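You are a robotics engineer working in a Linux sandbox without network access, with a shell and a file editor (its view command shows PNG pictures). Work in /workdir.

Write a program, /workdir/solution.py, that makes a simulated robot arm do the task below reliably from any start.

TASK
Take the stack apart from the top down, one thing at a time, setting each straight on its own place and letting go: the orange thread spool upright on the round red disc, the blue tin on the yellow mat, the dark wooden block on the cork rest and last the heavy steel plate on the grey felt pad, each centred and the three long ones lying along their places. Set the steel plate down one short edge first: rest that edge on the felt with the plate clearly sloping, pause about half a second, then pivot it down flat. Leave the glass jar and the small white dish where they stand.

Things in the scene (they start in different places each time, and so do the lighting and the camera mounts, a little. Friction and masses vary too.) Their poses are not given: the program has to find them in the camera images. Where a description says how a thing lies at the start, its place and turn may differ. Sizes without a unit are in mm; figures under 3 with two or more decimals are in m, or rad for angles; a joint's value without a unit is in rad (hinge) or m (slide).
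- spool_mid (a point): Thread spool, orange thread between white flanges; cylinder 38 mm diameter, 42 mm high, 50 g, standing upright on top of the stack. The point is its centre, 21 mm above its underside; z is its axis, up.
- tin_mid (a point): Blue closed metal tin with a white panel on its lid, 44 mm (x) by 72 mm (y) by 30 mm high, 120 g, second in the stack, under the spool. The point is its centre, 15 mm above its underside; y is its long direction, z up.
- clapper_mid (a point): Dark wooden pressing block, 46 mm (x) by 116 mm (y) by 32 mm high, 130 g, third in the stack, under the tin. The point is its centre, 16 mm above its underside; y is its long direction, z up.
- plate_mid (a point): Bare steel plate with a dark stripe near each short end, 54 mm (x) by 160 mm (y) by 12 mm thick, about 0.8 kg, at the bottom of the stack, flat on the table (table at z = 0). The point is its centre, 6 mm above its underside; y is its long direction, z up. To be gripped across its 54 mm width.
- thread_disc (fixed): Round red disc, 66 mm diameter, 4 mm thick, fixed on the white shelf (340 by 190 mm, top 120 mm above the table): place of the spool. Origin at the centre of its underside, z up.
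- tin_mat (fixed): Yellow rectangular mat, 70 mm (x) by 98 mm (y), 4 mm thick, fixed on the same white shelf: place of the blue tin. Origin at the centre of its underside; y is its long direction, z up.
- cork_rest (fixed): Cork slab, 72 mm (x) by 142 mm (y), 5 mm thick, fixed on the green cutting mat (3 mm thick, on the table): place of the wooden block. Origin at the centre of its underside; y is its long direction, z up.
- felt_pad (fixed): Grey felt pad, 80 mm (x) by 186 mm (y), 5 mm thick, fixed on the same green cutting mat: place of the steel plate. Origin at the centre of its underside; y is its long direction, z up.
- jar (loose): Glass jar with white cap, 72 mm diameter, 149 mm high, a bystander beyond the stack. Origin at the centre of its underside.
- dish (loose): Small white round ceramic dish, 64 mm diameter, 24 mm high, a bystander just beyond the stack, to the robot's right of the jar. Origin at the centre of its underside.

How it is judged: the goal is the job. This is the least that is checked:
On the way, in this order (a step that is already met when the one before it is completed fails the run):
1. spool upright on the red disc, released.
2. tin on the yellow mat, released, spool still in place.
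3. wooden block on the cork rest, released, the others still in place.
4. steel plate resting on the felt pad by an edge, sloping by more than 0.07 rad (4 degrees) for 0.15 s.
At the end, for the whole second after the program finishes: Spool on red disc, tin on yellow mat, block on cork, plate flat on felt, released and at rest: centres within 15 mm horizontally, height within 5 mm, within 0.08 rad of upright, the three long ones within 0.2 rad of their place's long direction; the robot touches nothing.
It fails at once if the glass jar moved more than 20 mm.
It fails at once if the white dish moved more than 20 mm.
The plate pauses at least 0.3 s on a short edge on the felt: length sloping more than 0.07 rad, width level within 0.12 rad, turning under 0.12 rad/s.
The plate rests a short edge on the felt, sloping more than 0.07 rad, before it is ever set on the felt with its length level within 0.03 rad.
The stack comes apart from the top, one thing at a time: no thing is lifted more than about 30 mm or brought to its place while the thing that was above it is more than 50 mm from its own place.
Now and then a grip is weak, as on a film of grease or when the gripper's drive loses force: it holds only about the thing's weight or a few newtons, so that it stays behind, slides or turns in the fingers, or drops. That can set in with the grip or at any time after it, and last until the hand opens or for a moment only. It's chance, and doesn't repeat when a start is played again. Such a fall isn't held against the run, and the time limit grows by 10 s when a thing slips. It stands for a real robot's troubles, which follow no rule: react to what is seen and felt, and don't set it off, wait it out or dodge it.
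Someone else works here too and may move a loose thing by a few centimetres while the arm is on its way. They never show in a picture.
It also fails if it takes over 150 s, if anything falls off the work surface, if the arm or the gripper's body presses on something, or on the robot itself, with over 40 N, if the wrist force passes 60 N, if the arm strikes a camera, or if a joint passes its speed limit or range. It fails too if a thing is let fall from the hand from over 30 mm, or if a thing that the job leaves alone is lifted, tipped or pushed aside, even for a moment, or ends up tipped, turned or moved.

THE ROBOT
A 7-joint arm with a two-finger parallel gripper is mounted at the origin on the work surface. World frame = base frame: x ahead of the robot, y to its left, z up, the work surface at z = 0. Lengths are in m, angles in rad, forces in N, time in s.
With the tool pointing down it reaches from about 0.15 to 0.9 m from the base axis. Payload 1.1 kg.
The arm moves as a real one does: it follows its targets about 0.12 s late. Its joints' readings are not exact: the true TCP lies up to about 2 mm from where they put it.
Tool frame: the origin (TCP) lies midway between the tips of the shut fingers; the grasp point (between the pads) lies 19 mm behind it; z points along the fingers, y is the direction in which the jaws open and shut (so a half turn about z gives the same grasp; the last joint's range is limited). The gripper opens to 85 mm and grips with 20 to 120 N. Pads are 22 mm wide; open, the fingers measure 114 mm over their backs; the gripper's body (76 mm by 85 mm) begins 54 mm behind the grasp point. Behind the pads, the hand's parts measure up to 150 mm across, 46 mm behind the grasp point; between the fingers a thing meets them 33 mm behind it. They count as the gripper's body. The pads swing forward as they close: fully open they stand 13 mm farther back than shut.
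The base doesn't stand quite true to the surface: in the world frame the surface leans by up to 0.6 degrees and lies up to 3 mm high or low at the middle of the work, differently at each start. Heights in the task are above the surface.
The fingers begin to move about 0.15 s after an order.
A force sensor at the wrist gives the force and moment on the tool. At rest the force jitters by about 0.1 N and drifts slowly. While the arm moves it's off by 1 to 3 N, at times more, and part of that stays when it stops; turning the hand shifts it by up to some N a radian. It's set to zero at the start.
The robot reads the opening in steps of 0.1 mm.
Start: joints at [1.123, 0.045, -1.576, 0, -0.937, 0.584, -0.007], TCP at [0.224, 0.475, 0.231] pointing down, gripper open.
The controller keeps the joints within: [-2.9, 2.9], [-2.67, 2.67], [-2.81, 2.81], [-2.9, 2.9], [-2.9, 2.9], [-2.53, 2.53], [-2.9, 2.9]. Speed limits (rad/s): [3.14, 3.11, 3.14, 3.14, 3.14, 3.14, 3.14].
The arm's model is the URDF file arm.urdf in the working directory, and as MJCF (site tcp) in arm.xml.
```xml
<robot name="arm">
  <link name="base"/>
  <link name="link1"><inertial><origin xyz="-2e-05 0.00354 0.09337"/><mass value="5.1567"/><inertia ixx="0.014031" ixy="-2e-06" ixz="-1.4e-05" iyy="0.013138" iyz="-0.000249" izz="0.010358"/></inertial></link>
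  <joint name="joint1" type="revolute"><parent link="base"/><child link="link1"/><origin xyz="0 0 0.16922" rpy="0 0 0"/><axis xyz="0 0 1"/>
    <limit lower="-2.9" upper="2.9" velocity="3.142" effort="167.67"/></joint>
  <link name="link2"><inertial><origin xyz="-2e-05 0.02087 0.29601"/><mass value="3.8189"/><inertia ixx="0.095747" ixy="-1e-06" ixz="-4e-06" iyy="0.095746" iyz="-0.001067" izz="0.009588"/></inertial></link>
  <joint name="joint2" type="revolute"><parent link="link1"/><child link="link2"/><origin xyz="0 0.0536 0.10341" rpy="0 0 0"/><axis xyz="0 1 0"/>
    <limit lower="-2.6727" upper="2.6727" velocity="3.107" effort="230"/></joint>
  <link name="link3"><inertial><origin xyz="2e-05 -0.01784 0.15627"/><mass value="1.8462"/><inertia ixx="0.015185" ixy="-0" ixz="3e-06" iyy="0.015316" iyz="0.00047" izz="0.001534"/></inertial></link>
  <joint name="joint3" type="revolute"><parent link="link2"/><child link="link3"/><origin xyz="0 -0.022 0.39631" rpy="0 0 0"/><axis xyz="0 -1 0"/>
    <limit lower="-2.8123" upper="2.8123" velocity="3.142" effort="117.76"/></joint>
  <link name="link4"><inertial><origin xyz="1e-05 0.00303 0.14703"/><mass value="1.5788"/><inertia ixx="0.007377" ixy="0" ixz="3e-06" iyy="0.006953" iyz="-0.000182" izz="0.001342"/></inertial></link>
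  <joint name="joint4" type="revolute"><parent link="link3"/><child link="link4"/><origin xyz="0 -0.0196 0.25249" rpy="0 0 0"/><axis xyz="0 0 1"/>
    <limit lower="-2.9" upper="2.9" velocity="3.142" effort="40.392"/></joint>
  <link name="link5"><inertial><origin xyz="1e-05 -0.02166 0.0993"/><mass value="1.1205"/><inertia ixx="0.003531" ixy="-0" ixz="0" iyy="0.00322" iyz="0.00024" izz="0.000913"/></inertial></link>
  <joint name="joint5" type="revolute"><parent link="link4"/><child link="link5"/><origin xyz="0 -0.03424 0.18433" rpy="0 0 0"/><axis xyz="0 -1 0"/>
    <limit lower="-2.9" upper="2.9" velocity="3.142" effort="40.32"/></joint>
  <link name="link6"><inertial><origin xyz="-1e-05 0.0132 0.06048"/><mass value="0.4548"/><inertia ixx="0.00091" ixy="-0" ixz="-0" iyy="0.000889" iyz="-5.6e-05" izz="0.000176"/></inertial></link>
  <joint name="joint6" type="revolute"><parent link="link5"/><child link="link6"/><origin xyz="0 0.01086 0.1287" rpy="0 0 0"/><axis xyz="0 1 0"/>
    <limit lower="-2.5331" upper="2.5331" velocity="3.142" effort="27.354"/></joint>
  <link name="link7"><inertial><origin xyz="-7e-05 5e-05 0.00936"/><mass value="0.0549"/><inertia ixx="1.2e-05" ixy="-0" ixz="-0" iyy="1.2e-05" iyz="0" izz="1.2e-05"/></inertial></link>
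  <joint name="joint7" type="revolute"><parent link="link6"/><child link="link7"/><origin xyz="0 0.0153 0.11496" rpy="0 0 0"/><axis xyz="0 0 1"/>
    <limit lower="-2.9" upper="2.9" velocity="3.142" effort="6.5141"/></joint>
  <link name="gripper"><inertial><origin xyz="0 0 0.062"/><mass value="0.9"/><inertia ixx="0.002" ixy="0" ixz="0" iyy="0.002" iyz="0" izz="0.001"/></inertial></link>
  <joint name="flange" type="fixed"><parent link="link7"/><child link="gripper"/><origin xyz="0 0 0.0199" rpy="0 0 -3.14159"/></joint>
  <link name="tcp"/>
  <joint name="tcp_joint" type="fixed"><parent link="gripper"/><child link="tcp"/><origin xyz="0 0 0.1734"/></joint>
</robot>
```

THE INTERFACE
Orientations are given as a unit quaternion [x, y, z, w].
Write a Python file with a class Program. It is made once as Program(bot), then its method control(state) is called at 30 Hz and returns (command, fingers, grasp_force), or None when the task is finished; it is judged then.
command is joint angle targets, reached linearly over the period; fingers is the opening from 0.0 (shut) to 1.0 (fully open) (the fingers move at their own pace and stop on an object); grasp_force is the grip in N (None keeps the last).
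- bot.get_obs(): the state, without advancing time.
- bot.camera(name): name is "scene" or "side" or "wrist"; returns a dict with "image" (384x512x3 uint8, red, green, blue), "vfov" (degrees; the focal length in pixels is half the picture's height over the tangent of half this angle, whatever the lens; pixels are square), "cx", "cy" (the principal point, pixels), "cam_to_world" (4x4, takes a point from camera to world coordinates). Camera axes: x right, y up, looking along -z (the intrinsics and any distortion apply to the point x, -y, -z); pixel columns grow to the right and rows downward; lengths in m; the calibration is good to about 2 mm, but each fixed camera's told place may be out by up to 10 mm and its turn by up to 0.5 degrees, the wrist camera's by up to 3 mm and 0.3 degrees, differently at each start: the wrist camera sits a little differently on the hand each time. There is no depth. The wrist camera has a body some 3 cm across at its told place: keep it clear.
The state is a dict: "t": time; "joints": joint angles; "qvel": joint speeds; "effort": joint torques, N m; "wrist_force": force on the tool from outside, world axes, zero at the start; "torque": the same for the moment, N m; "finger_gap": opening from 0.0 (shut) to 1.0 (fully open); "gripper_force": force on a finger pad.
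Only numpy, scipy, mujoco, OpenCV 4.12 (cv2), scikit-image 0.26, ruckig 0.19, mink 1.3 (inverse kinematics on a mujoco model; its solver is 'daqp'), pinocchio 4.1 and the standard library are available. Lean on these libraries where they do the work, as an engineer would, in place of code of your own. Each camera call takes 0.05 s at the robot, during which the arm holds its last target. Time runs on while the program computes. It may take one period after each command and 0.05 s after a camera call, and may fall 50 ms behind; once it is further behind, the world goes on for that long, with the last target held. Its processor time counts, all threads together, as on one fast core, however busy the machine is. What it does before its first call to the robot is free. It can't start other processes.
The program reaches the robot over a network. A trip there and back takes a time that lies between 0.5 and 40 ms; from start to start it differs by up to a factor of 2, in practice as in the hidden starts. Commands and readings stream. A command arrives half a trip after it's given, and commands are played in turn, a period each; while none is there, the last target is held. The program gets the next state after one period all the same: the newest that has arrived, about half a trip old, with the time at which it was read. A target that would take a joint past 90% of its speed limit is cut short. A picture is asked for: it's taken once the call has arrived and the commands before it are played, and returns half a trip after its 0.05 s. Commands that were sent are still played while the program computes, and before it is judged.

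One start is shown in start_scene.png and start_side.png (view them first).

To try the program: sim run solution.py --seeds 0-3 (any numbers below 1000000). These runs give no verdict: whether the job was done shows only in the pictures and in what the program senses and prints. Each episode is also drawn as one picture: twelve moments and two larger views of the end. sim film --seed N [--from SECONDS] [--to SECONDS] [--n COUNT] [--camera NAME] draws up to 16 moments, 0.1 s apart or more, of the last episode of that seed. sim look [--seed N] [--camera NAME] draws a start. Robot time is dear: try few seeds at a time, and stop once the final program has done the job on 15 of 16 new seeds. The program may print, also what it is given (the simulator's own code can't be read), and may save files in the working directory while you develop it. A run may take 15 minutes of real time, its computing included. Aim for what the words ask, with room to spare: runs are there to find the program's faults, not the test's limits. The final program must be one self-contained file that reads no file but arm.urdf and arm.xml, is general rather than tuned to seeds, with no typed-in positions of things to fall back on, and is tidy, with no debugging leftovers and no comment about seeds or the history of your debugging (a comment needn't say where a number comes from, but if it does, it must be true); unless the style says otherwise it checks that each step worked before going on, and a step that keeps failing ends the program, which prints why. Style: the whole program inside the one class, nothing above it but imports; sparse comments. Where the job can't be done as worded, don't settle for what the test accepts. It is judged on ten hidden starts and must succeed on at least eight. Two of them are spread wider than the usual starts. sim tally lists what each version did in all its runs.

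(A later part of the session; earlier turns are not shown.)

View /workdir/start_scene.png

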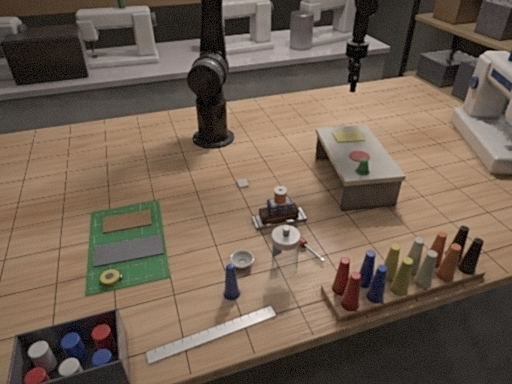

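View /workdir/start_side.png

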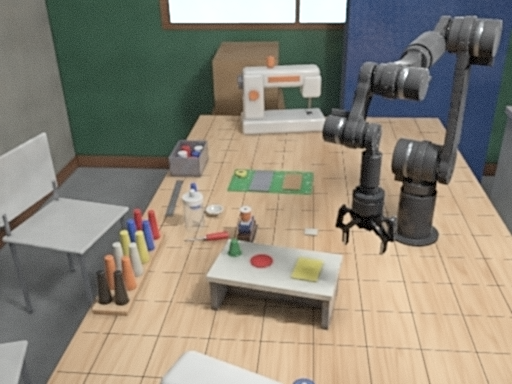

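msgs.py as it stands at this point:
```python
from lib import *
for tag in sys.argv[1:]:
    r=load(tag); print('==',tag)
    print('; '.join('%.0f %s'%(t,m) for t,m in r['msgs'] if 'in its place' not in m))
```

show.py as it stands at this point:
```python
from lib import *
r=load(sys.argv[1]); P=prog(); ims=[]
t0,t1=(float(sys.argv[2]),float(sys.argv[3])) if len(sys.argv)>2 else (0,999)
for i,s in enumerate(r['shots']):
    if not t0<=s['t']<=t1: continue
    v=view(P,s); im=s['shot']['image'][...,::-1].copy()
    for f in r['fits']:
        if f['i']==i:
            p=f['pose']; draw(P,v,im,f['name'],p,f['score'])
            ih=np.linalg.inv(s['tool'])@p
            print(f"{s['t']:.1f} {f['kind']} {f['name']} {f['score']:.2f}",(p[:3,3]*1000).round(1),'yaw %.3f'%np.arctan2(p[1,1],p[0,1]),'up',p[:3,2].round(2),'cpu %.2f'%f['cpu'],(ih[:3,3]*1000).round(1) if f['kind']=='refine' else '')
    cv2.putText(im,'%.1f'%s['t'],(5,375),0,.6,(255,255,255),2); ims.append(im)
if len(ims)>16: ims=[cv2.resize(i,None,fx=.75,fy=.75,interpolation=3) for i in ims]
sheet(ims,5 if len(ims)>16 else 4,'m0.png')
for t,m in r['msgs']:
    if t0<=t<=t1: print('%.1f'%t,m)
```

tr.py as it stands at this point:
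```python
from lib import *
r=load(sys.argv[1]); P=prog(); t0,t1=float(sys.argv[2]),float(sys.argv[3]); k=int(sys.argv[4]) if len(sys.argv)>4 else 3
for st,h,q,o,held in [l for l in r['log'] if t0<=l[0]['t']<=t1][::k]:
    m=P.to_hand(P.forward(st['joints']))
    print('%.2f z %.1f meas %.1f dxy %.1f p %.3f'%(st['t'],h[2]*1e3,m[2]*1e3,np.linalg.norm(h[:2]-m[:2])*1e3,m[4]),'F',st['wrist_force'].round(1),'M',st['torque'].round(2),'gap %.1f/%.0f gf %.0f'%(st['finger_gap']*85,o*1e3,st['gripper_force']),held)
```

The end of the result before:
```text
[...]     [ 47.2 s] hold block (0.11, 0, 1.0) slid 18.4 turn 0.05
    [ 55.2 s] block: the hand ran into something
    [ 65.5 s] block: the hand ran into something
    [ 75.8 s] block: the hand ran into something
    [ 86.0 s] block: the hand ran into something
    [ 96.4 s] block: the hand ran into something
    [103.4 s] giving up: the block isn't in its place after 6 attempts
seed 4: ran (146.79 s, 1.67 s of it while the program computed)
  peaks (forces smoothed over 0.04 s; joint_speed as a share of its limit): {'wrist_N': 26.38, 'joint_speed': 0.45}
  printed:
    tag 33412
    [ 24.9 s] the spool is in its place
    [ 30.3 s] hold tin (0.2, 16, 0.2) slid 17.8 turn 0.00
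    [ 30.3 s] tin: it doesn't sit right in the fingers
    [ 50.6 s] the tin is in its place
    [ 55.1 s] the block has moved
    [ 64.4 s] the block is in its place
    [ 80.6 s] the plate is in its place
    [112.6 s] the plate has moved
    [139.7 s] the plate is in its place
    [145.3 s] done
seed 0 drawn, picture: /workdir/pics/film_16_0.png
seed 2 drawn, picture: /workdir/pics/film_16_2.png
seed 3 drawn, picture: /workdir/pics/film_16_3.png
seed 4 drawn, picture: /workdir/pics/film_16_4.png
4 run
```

```bash
cd /workdir; python msgs.py 13149 23597;  python show.py 29625 53 112; cp m0.png m1.png; python show.py 13149 38 56; python tr.py 13149 43.4 44.6 2; python tr.py 23597 54.4 55.3 2
```

View /workdir/m0.png

View /workdir/m1.png

```text
== 13149
18 hold (0.94, 0, 1.0) (0.0, 0.0); 21 hold (0.81, 0, 1.0) (0.0, 0.0); 23 lower miss -0.7; 25 placed? spool True off [0.1 0.6] ang -0.078; 31 hold (0.96, 0, 1.0) (0.0, 0.0); 33 hold (0.72, 0, 1.0) (0.0, 0.0); 36 lower miss -2.3; 37 placed? tin True off [0.2 1.1] ang -0.006; 39 placed? spool True off [0.5 0.7] ang -0.078; 39 placed? tin True off [-0.6  1.1] ang -0.016; 44 block: the hand ran into something; 46 lower miss 0.1; 56 block: the hand ran into something; 57 lower miss 0.1; 68 block: the hand ran into something; 70 lower miss -1.1; 81 block: the hand ran into something; 82 lower miss -1.1; 93 block: the hand ran into something; 94 lower miss 0.1; 105 block: the hand ran into something; 107 lower miss -1.0
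== 23597
18 hold (0.86, 0, 1.0) (0.0, 0.0); 21 hold (0.56, 0, 1.0) (0.0, 0.0); 23 lower miss -2.5; 25 placed? spool True off [-0.8 -1.8] ang -0.103; 30 hold (0.97, 0, 1.0) (0.0, 0.0); 33 hold (0.54, 0, 1.0) (0.0, 0.0); 36 lower miss -2.0; 37 placed? tin True off [ 0.3 -2.2] ang 0.005; 38 placed? spool True off [ 0.2 -1.5] ang -0.103; 38 placed? tin True off [ 0.2 -2.9] ang -0.001; 44 hold (0.98, 0, 1.0) (0.0, 0.0); 47 hold (0.11, 0, 1.0) (np.float64(0.018369897785612453), 0.05407702276569851); 47 hold block (0.11, 0, 1.0) slid 18.4 turn 0.05; 51 lower miss -5.6; 52 placed? block False off [ -1.7 -15.3] ang -0.011; 55 block: the hand ran into something; 57 lower miss -0.2; 62 placed? block False off [ -1.9 -15.7] ang -0.012; 66 block: the hand ran into something; 67 lower miss -0.2; 73 placed? block False off [ -2.1 -16.3] ang -0.012; 76 block: the hand ran into something; 77 lower miss -0.2; 83 placed? block False off [ -2.2 -17.3] ang -0.012; 86 block: the hand ran into something; 87 lower miss -0.2; 93 placed? block False off [ -2.4 -17.9] ang -0.013; 96 block: the hand ran into something; 98 lower miss -0.2; 103 placed? block False off [ -2.6 -18.6] ang -0.015
53.3 search block 0.69 [ 546.  -327.1   20. ] yaw -1.780 up [ 0. -0.  1.] cpu 0.05 
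53.3 refine block 0.70 [ 546.2 -326.7   21.1] yaw -1.783 up [ 0. -0.  1.] cpu 0.00 [ 3.   1.4 69.8]
57.4 search plate 0.82 [553.1  29.7   4.4] yaw -1.655 up [0. 0. 1.] cpu 0.04 
57.4 refine plate 0.83 [553.3  29.9   3.3] yaw -1.653 up [0. 0. 1.] cpu 0.00 [-2.7  0.2 62. ]
58.3 search plate 0.74 [553.   29.3   4.4] yaw -1.657 up [0. 0. 1.] cpu 0.05 
58.3 refine plate 0.81 [553.4  29.1   0.8] yaw -1.653 up [0. 0. 1.] cpu 0.01 [ 0.6 -0.4 23.6]
61.7 refine plate 0.57 [552.9  29.9   5.4] yaw -1.655 up [ 0. -0.  1.] cpu 0.01 [-0.1  0.2 -7.9]
61.7 refine plate 0.57 [552.9  29.9   5.4] yaw -1.655 up [ 0. -0.  1.] cpu 0.01 [-0.1  0.2 -7.9]
71.3 search plate 0.58 [ 422.5 -318.7   10.2] yaw -1.748 up [ 0. -0.  1.] cpu 0.05 
71.3 refine plate 0.61 [ 423.1 -319.6    6.6] yaw -1.742 up [ 0. -0.  1.] cpu 0.01 [12.8  0.  64.6]
72.1 search plate 0.60 [ 422.4 -319.8   10.2] yaw -1.750 up [ 0. -0.  1.] cpu 0.05 
72.1 refine plate 0.68 [ 423.6 -319.8    5.5] yaw -1.743 up [ 0. -0.  1.] cpu 0.01 [ 0.9 -1.2 24.7]
75.6 refine plate 0.53 [ 421.4 -319.5   10.7] yaw -1.748 up [ 0. -0.  1.] cpu 0.01 [ 0.9  1.  -7.9]
75.6 refine plate 0.53 [ 421.4 -319.5   10.7] yaw -1.748 up [ 0. -0.  1.] cpu 0.01 [ 1.   1.  -7.9]
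84.4 search plate 0.62 [ 427.5 -294.    10.2] yaw -1.746 up [0. 0. 1.] cpu 0.04 
84.4 refine plate 0.63 [ 427.9 -293.6    8.8] yaw -1.738 up [0. 0. 1.] cpu 0.00 [-12.6   0.6  62.4]
85.3 search plate 0.55 [ 423.3 -316.4   10.2] yaw -1.748 up [ 0. -0.  1.] cpu 0.04 
85.3 refine plate 0.60 [ 424.1 -317.1    6.5] yaw -1.743 up [ 0. -0.  1.] cpu 0.01 [23.3 -0.7 23.7]
87.4 search plate 0.55 [ 423.1 -319.2   10.2] yaw -1.748 up [0. 0. 1.] cpu 0.04 
87.4 refine plate 0.61 [ 424.  -319.4    6.2] yaw -1.741 up [0. 0. 1.] cpu 0.01 [ 2.8 -1.1 24. ]
90.9 refine plate 0.46 [ 421.7 -319.5   10.4] yaw -1.748 up [ 0. -0.  1.] cpu 0.01 [ 3.3  1.1 -7.9]
90.9 refine plate 0.46 [ 423.1 -319.7   10.4] yaw -1.748 up [ 0. -0.  1.] cpu 0.01 [ 3.3 -0.3 -7.9]
100.3 search plate 0.62 [ 430.  -280.9   10.2] yaw -1.736 up [0. 0. 1.] cpu 0.04 
100.3 refine plate 0.64 [ 430.2 -280.5    8.4] yaw -1.742 up [ 0. -0.  1.] cpu 0.00 [-23.5   0.6  62.8]
102.2 search plate 0.63 [ 429.6 -281.3   10.2] yaw -1.744 up [-0.  0.  1.] cpu 0.04 
102.2 refine plate 0.64 [ 429.8 -281.     8.8] yaw -1.742 up [-0.  0.  1.] cpu 0.00 [ 0.1  0.2 62.4]
103.0 search plate 0.55 [ 431.5 -269.8   10.2] yaw -1.750 up [ 0. -0.  1.] cpu 0.05 
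103.0 refine plate 0.61 [ 432.4 -269.6    5.8] yaw -1.743 up [0. 0. 1.] cpu 0.01 [-12.   -0.7  24.4]
103.7 search plate 0.58 [ 430.  -281.4   10.2] yaw -1.734 up [-0. -0.  1.] cpu 0.04 
103.7 refine plate 0.59 [ 429.9 -281.     9. ] yaw -1.743 up [-0. -0.  1.] cpu 0.01 [11.3 -0.4 21.2]
104.3 search plate 0.57 [ 413.7 -302.1   10.2] yaw -1.732 up [-0.  0.  1.] cpu 0.05 
104.3 refine plate 0.57 [ 414.2 -302.1   11.1] yaw -1.738 up [-0.  0.  1.] cpu 0.00 [23.  12.2 19.1]
106.5 search plate 0.58 [ 410.7 -316.5   10.2] yaw -1.736 up [ 0. -0.  1.] cpu 0.05 
106.5 refine plate 0.67 [ 411.1 -316.3   15.7] yaw -1.740 up [ 0. -0.  1.] cpu 0.01 [14.5  0.3 14.5]
108.3 search plate 0.61 [ 429.9 -281.    10.2] yaw -1.752 up [-0.  0.  1.] cpu 0.05 
108.3 refine plate 0.63 [ 430.5 -280.5    8.4] yaw -1.743 up [-0.  0.  1.] cpu 0.00 [-24.  -13.1  71.8]
110.3 search plate 0.63 [ 429.7 -281.4   10.2] yaw -1.744 up [ 0. -0.  1.] cpu 0.05 
110.3 refine plate 0.64 [ 429.8 -281.     9.2] yaw -1.744 up [ 0. -0.  1.] cpu 0.00 [ 0.1  0.  62. ]
111.1 search plate 0.55 [ 431.3 -273.5   10.2] yaw -1.734 up [-0. -0.  1.] cpu 0.05 
111.1 refine plate 0.63 [ 431.7 -273.3    6. ] yaw -1.741 up [-0. -0.  1.] cpu 0.00 [-8.3 -0.6 24.2]
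111.7 search plate 0.57 [ 431.7 -270.3   10.2] yaw -1.734 up [0. 0. 1.] cpu 0.05 
111.7 refine plate 0.60 [ 431.7 -269.9    8.6] yaw -1.741 up [ 0. -0.  1.] cpu 0.00 [-3.6  0.2 21.6]
53.3 placed? block True off [0.7 3.1] ang 0.001
53.3 the block is in its place
60.5 lower miss 1.0
62.4 hold (0.91, 0, 1.0) (0.0, 0.0)
65.3 hold (0.55, 0, 1.0) (0.0, 0.0)
67.4 lower miss 0.7
67.7 hold (0.6, 0, 1.0) (0.0, 0.0)
71.3 placed? plate False off [ -2.6 -11.9] ang 0.007
74.5 lower miss 0.5
76.3 hold (0.96, 0, 1.0) (0.0, 0.0)
78.1 hold (0.78, 0, 1.0) (0.0, 0.0)
80.5 lower miss -2.3
80.8 hold (0.8, 0, 1.0) (0.0, 0.0)
84.4 placed? plate False off [ 2.3 12.9] ang 0.005
85.3 the plate has moved
89.8 lower miss 0.2
91.7 hold (0.92, 0, 1.0) (0.0, 0.0)
93.5 hold (0.76, 0, 1.0) (0.0, 0.0)
96.3 lower miss -5.5
96.6 hold (0.81, 0, 1.0) (0.0, 0.0)
102.2 placed? plate False off [ 4.5 25.5] ang 0.003
103.0 the plate has moved
103.7 the plate has moved
104.3 the plate has moved
106.5 the plate has moved
106.5 plate: it keeps moving
110.3 placed? plate False off [ 4.5 25.4] ang 0.003
111.1 the plate has moved
38.7 search spool 0.70 [530.9 332.9 150.9] yaw -1.837 up [0. 0. 1.] cpu 0.03 
38.7 refine spool 0.71 [530.9 333.2 150.9] yaw -1.764 up [0. 0. 1.] cpu 0.01 [  4.7 -64.9 171. ]
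38.7 search tin 0.86 [653.1 290.2 146. ] yaw -1.821 up [0. 0. 1.] cpu 0.04 
38.7 refine tin 0.91 [653.4 285.  134.1] yaw -1.835 up [0. 0. 1.] cpu 0.01 [ -9.5  66.  187.8]
41.1 search block 0.77 [528.2 -58.8  31. ] yaw -2.243 up [0. 0. 1.] cpu 0.05 
41.1 refine block 0.77 [527.9 -58.9  30.3] yaw -2.243 up [0. 0. 1.] cpu 0.00 [-1.1  1.8 71.7]
41.9 search block 0.81 [528.3 -58.9  31. ] yaw -2.246 up [0. 0. 1.] cpu 0.05 
41.9 refine block 0.82 [528.1 -58.9  30.6] yaw -2.246 up [0. 0. 1.] cpu 0.00 [-0.2 -0.  30.4]
43.9 refine block 0.61 [530.  -59.9  31. ] yaw -2.243 up [-0.  0.  1.] cpu 0.01 [ 0.2  2.1 -8.4]
43.9 refine block 0.61 [530.1 -59.9  31. ] yaw -2.243 up [-0.  0.  1.] cpu 0.01 [ 0.2  2.2 -8.4]
49.2 search plate 0.55 [530.1 -55.    9. ] yaw -2.202 up [0. 0. 1.] cpu 0.03 
49.2 search block 0.81 [527.6 -58.4  31. ] yaw -2.238 up [0. 0. 1.] cpu 0.07 
49.2 search block 0.61 [514.9 -81.3  73. ] yaw -0.672 up [-0.78  0.62  0.  ] cpu 0.13 
49.2 search block 0.62 [522.3 -56.   38. ] yaw 0.909 up [ 0.79 -0.61  0.  ] cpu 0.11 
52.6 search block 0.70 [527.4 -57.3  31. ] yaw -2.242 up [0. 0. 1.] cpu 0.04 
52.6 refine block 0.70 [527.4 -57.3  30.6] yaw -2.234 up [0. 0. 1.] cpu 0.00 [-0.7  0.8 71.4]
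53.4 search block 0.82 [526.9 -57.3  31. ] yaw -2.238 up [0. 0. 1.] cpu 0.05 
53.4 refine block 0.82 [526.9 -57.3  31.2] yaw -2.238 up [0. 0. 1.] cpu 0.00 [ 0.3  0.4 29.9]
55.4 refine block 0.63 [526.7 -56.5  31. ] yaw -2.242 up [ 0. -0.  1.] cpu 0.01 [-0.3  1.  -8.4]
55.4 refine block 0.63 [526.7 -56.6  31. ] yaw -2.242 up [ 0. -0.  1.] cpu 0.01 [-0.2  1.  -8.4]
38.7 placed? spool True off [0.5 0.7] ang -0.078
38.7 placed? tin True off [-0.6  1.1] ang -0.016
44.4 block: the hand ran into something
45.6 lower miss 0.1
55.8 block: the hand ran into something
43.40 z 22.6 meas 22.4 dxy 0.2 p 0.000 F [0.5 0.1 0.1] M [ 0.01 -0.01 -0.01] gap 70.1/70 gf 0 None
43.47 z 22.6 meas 22.4 dxy 0.2 p 0.000 F [ 0.4  0.3 -0. ] M [ 0.02 -0.01  0.01] gap 70.1/0 gf 0 None
43.53 z 22.6 meas 22.4 dxy 0.1 p 0.000 F [0.3 0.2 0.1] M [ 0.01 -0.02 -0.01] gap 70.1/0 gf 0 None
43.60 z 22.6 meas 22.4 dxy 0.1 p 0.000 F [0.2 0.2 0. ] M [ 0.01 -0.01 -0.01] gap 68.6/0 gf 0 None
43.67 z 22.6 meas 22.4 dxy 0.1 p 0.000 F [0.3 0.2 0.1] M [-0.01 -0.    0.01] gap 59.5/0 gf 0 None
43.73 z 22.6 meas 22.4 dxy 0.1 p 0.000 F [0.2 0.3 0.1] M [ 0.   -0.   -0.02] gap 49.6/0 gf 0 None
43.80 z 22.6 meas 22.7 dxy 0.5 p -0.001 F [-1.4 -0.1 16. ] M [ 0.14  0.49 -0.  ] gap 44.7/0 gf 61 None
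43.87 z 22.6 meas 22.7 dxy 0.6 p -0.001 F [-2.4 -0.4 18.7] M [ 0.11  0.78 -0.  ] gap 44.7/0 gf 61 None
43.98 z 22.8 meas 22.7 dxy 0.6 p -0.001 F [-2.3 -0.4 18.3] M [0.09 0.76 0.01] gap 44.7/0 gf 61 block
44.05 z 24.4 meas 22.7 dxy 0.6 p -0.001 F [-2.3 -0.4 18.4] M [0.09 0.77 0.01] gap 44.7/0 gf 61 block
44.12 z 28.1 meas 22.7 dxy 0.6 p -0.001 F [-2.3 -0.4 18.4] M [ 0.09  0.75 -0.  ] gap 44.7/0 gf 61 block
44.18 z 32.8 meas 22.8 dxy 0.5 p -0.001 F [ 1.8 -0.4  3.7] M [-0.08 -0.14 -0.  ] gap 44.7/0 gf 60 block
44.25 z 32.2 meas 23.3 dxy 0.8 p 0.001 F [ 0.9  0.  -2.1] M [-0.02 -0.02 -0.  ] gap 44.7/0 gf 59 block
44.32 z 26.3 meas 26.0 dxy 1.7 p 0.003 F [-0.5  0.4 -1.2] M [0.01 0.05 0.01] gap 44.7/0 gf 59 block
44.38 z 26.3 meas 27.8 dxy 0.8 p 0.002 F [ 0.9 -0.2 -0.3] M [-0.01 -0.07 -0.01] gap 44.7/0 gf 59 None
44.45 z 26.3 meas 27.8 dxy 0.7 p 0.002 F [ 0.   0.4 -1.6] M [0.01 0.   0.01] gap 44.7/0 gf 59 None
44.52 z 26.3 meas 27.9 dxy 0.0 p 0.001 F [ 0.6  0.2 -1.6] M [-0.   -0.01  0.01] gap 44.7/0 gf 59 None
44.58 z 26.3 meas 28.0 dxy 0.5 p 0.000 F [ 0.3  0.  -1.3] M [-0.01 -0.01 -0.  ] gap 44.7/0 gf 59 None
54.40 z 12.7 meas 12.5 dxy 0.1 p 0.000 F [-0.1 -0.1  0.2] M [ 0.   -0.    0.01] gap 69.9/0 gf 0 None
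54.47 z 12.7 meas 12.5 dxy 0.1 p 0.000 F [0.  0.  0.2] M [-0.   -0.01 -0.  ] gap 69.9/0 gf 0 None
54.53 z 12.7 meas 12.5 dxy 0.1 p 0.000 F [-0.  -0.1  0. ] M [0.   0.   0.01] gap 64.3/0 gf 0 None
54.60 z 12.7 meas 12.5 dxy 0.1 p 0.000 F [ 0.  -0.   0.2] M [-0.    0.01  0.  ] gap 54.6/0 gf 0 None
54.67 z 12.7 meas 12.7 dxy 0.1 p 0.000 F [-7.6 -5.4 33.6] M [-1.    0.62 -0.01] gap 44.9/0 gf 49 None
54.73 z 12.7 meas 12.8 dxy 0.6 p -0.001 F [-3.8 -2.7 19.3] M [-0.58  0.51 -0.02] gap 44.8/0 gf 59 None
54.80 z 12.7 meas 12.8 dxy 0.6 p -0.001 F [-3.9 -2.6 19.8] M [-0.55  0.56 -0.03] gap 44.8/0 gf 59 block
54.92 z 13.4 meas 12.8 dxy 0.5 p -0.001 F [-3.8 -2.5 19.8] M [-0.57  0.56 -0.01] gap 44.8/0 gf 59 block
54.98 z 16.1 meas 12.8 dxy 0.6 p -0.001 F [-3.9 -2.5 19.8] M [-0.55  0.55 -0.04] gap 44.8/0 gf 59 block
55.05 z 20.5 meas 12.8 dxy 0.6 p -0.001 F [-3.5 -2.3 17.6] M [-0.49  0.5  -0.03] gap 44.8/0 gf 59 block
55.12 z 25.2 meas 13.0 dxy 0.1 p -0.000 F [ 0.5  0.6 -1.8] M [ 0.04 -0.02  0.01] gap 44.8/0 gf 57 block
55.18 z 19.4 meas 14.5 dxy 1.6 p 0.003 F [ 0.1 -0.2 -2.6] M [0.   0.02 0.01] gap 44.8/0 gf 57 block
55.25 z 16.5 meas 17.4 dxy 1.4 p 0.003 F [-0.2 -0.4 -0.6] M [-0.01  0.01  0.01] gap 44.8/0 gf 57 None
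```

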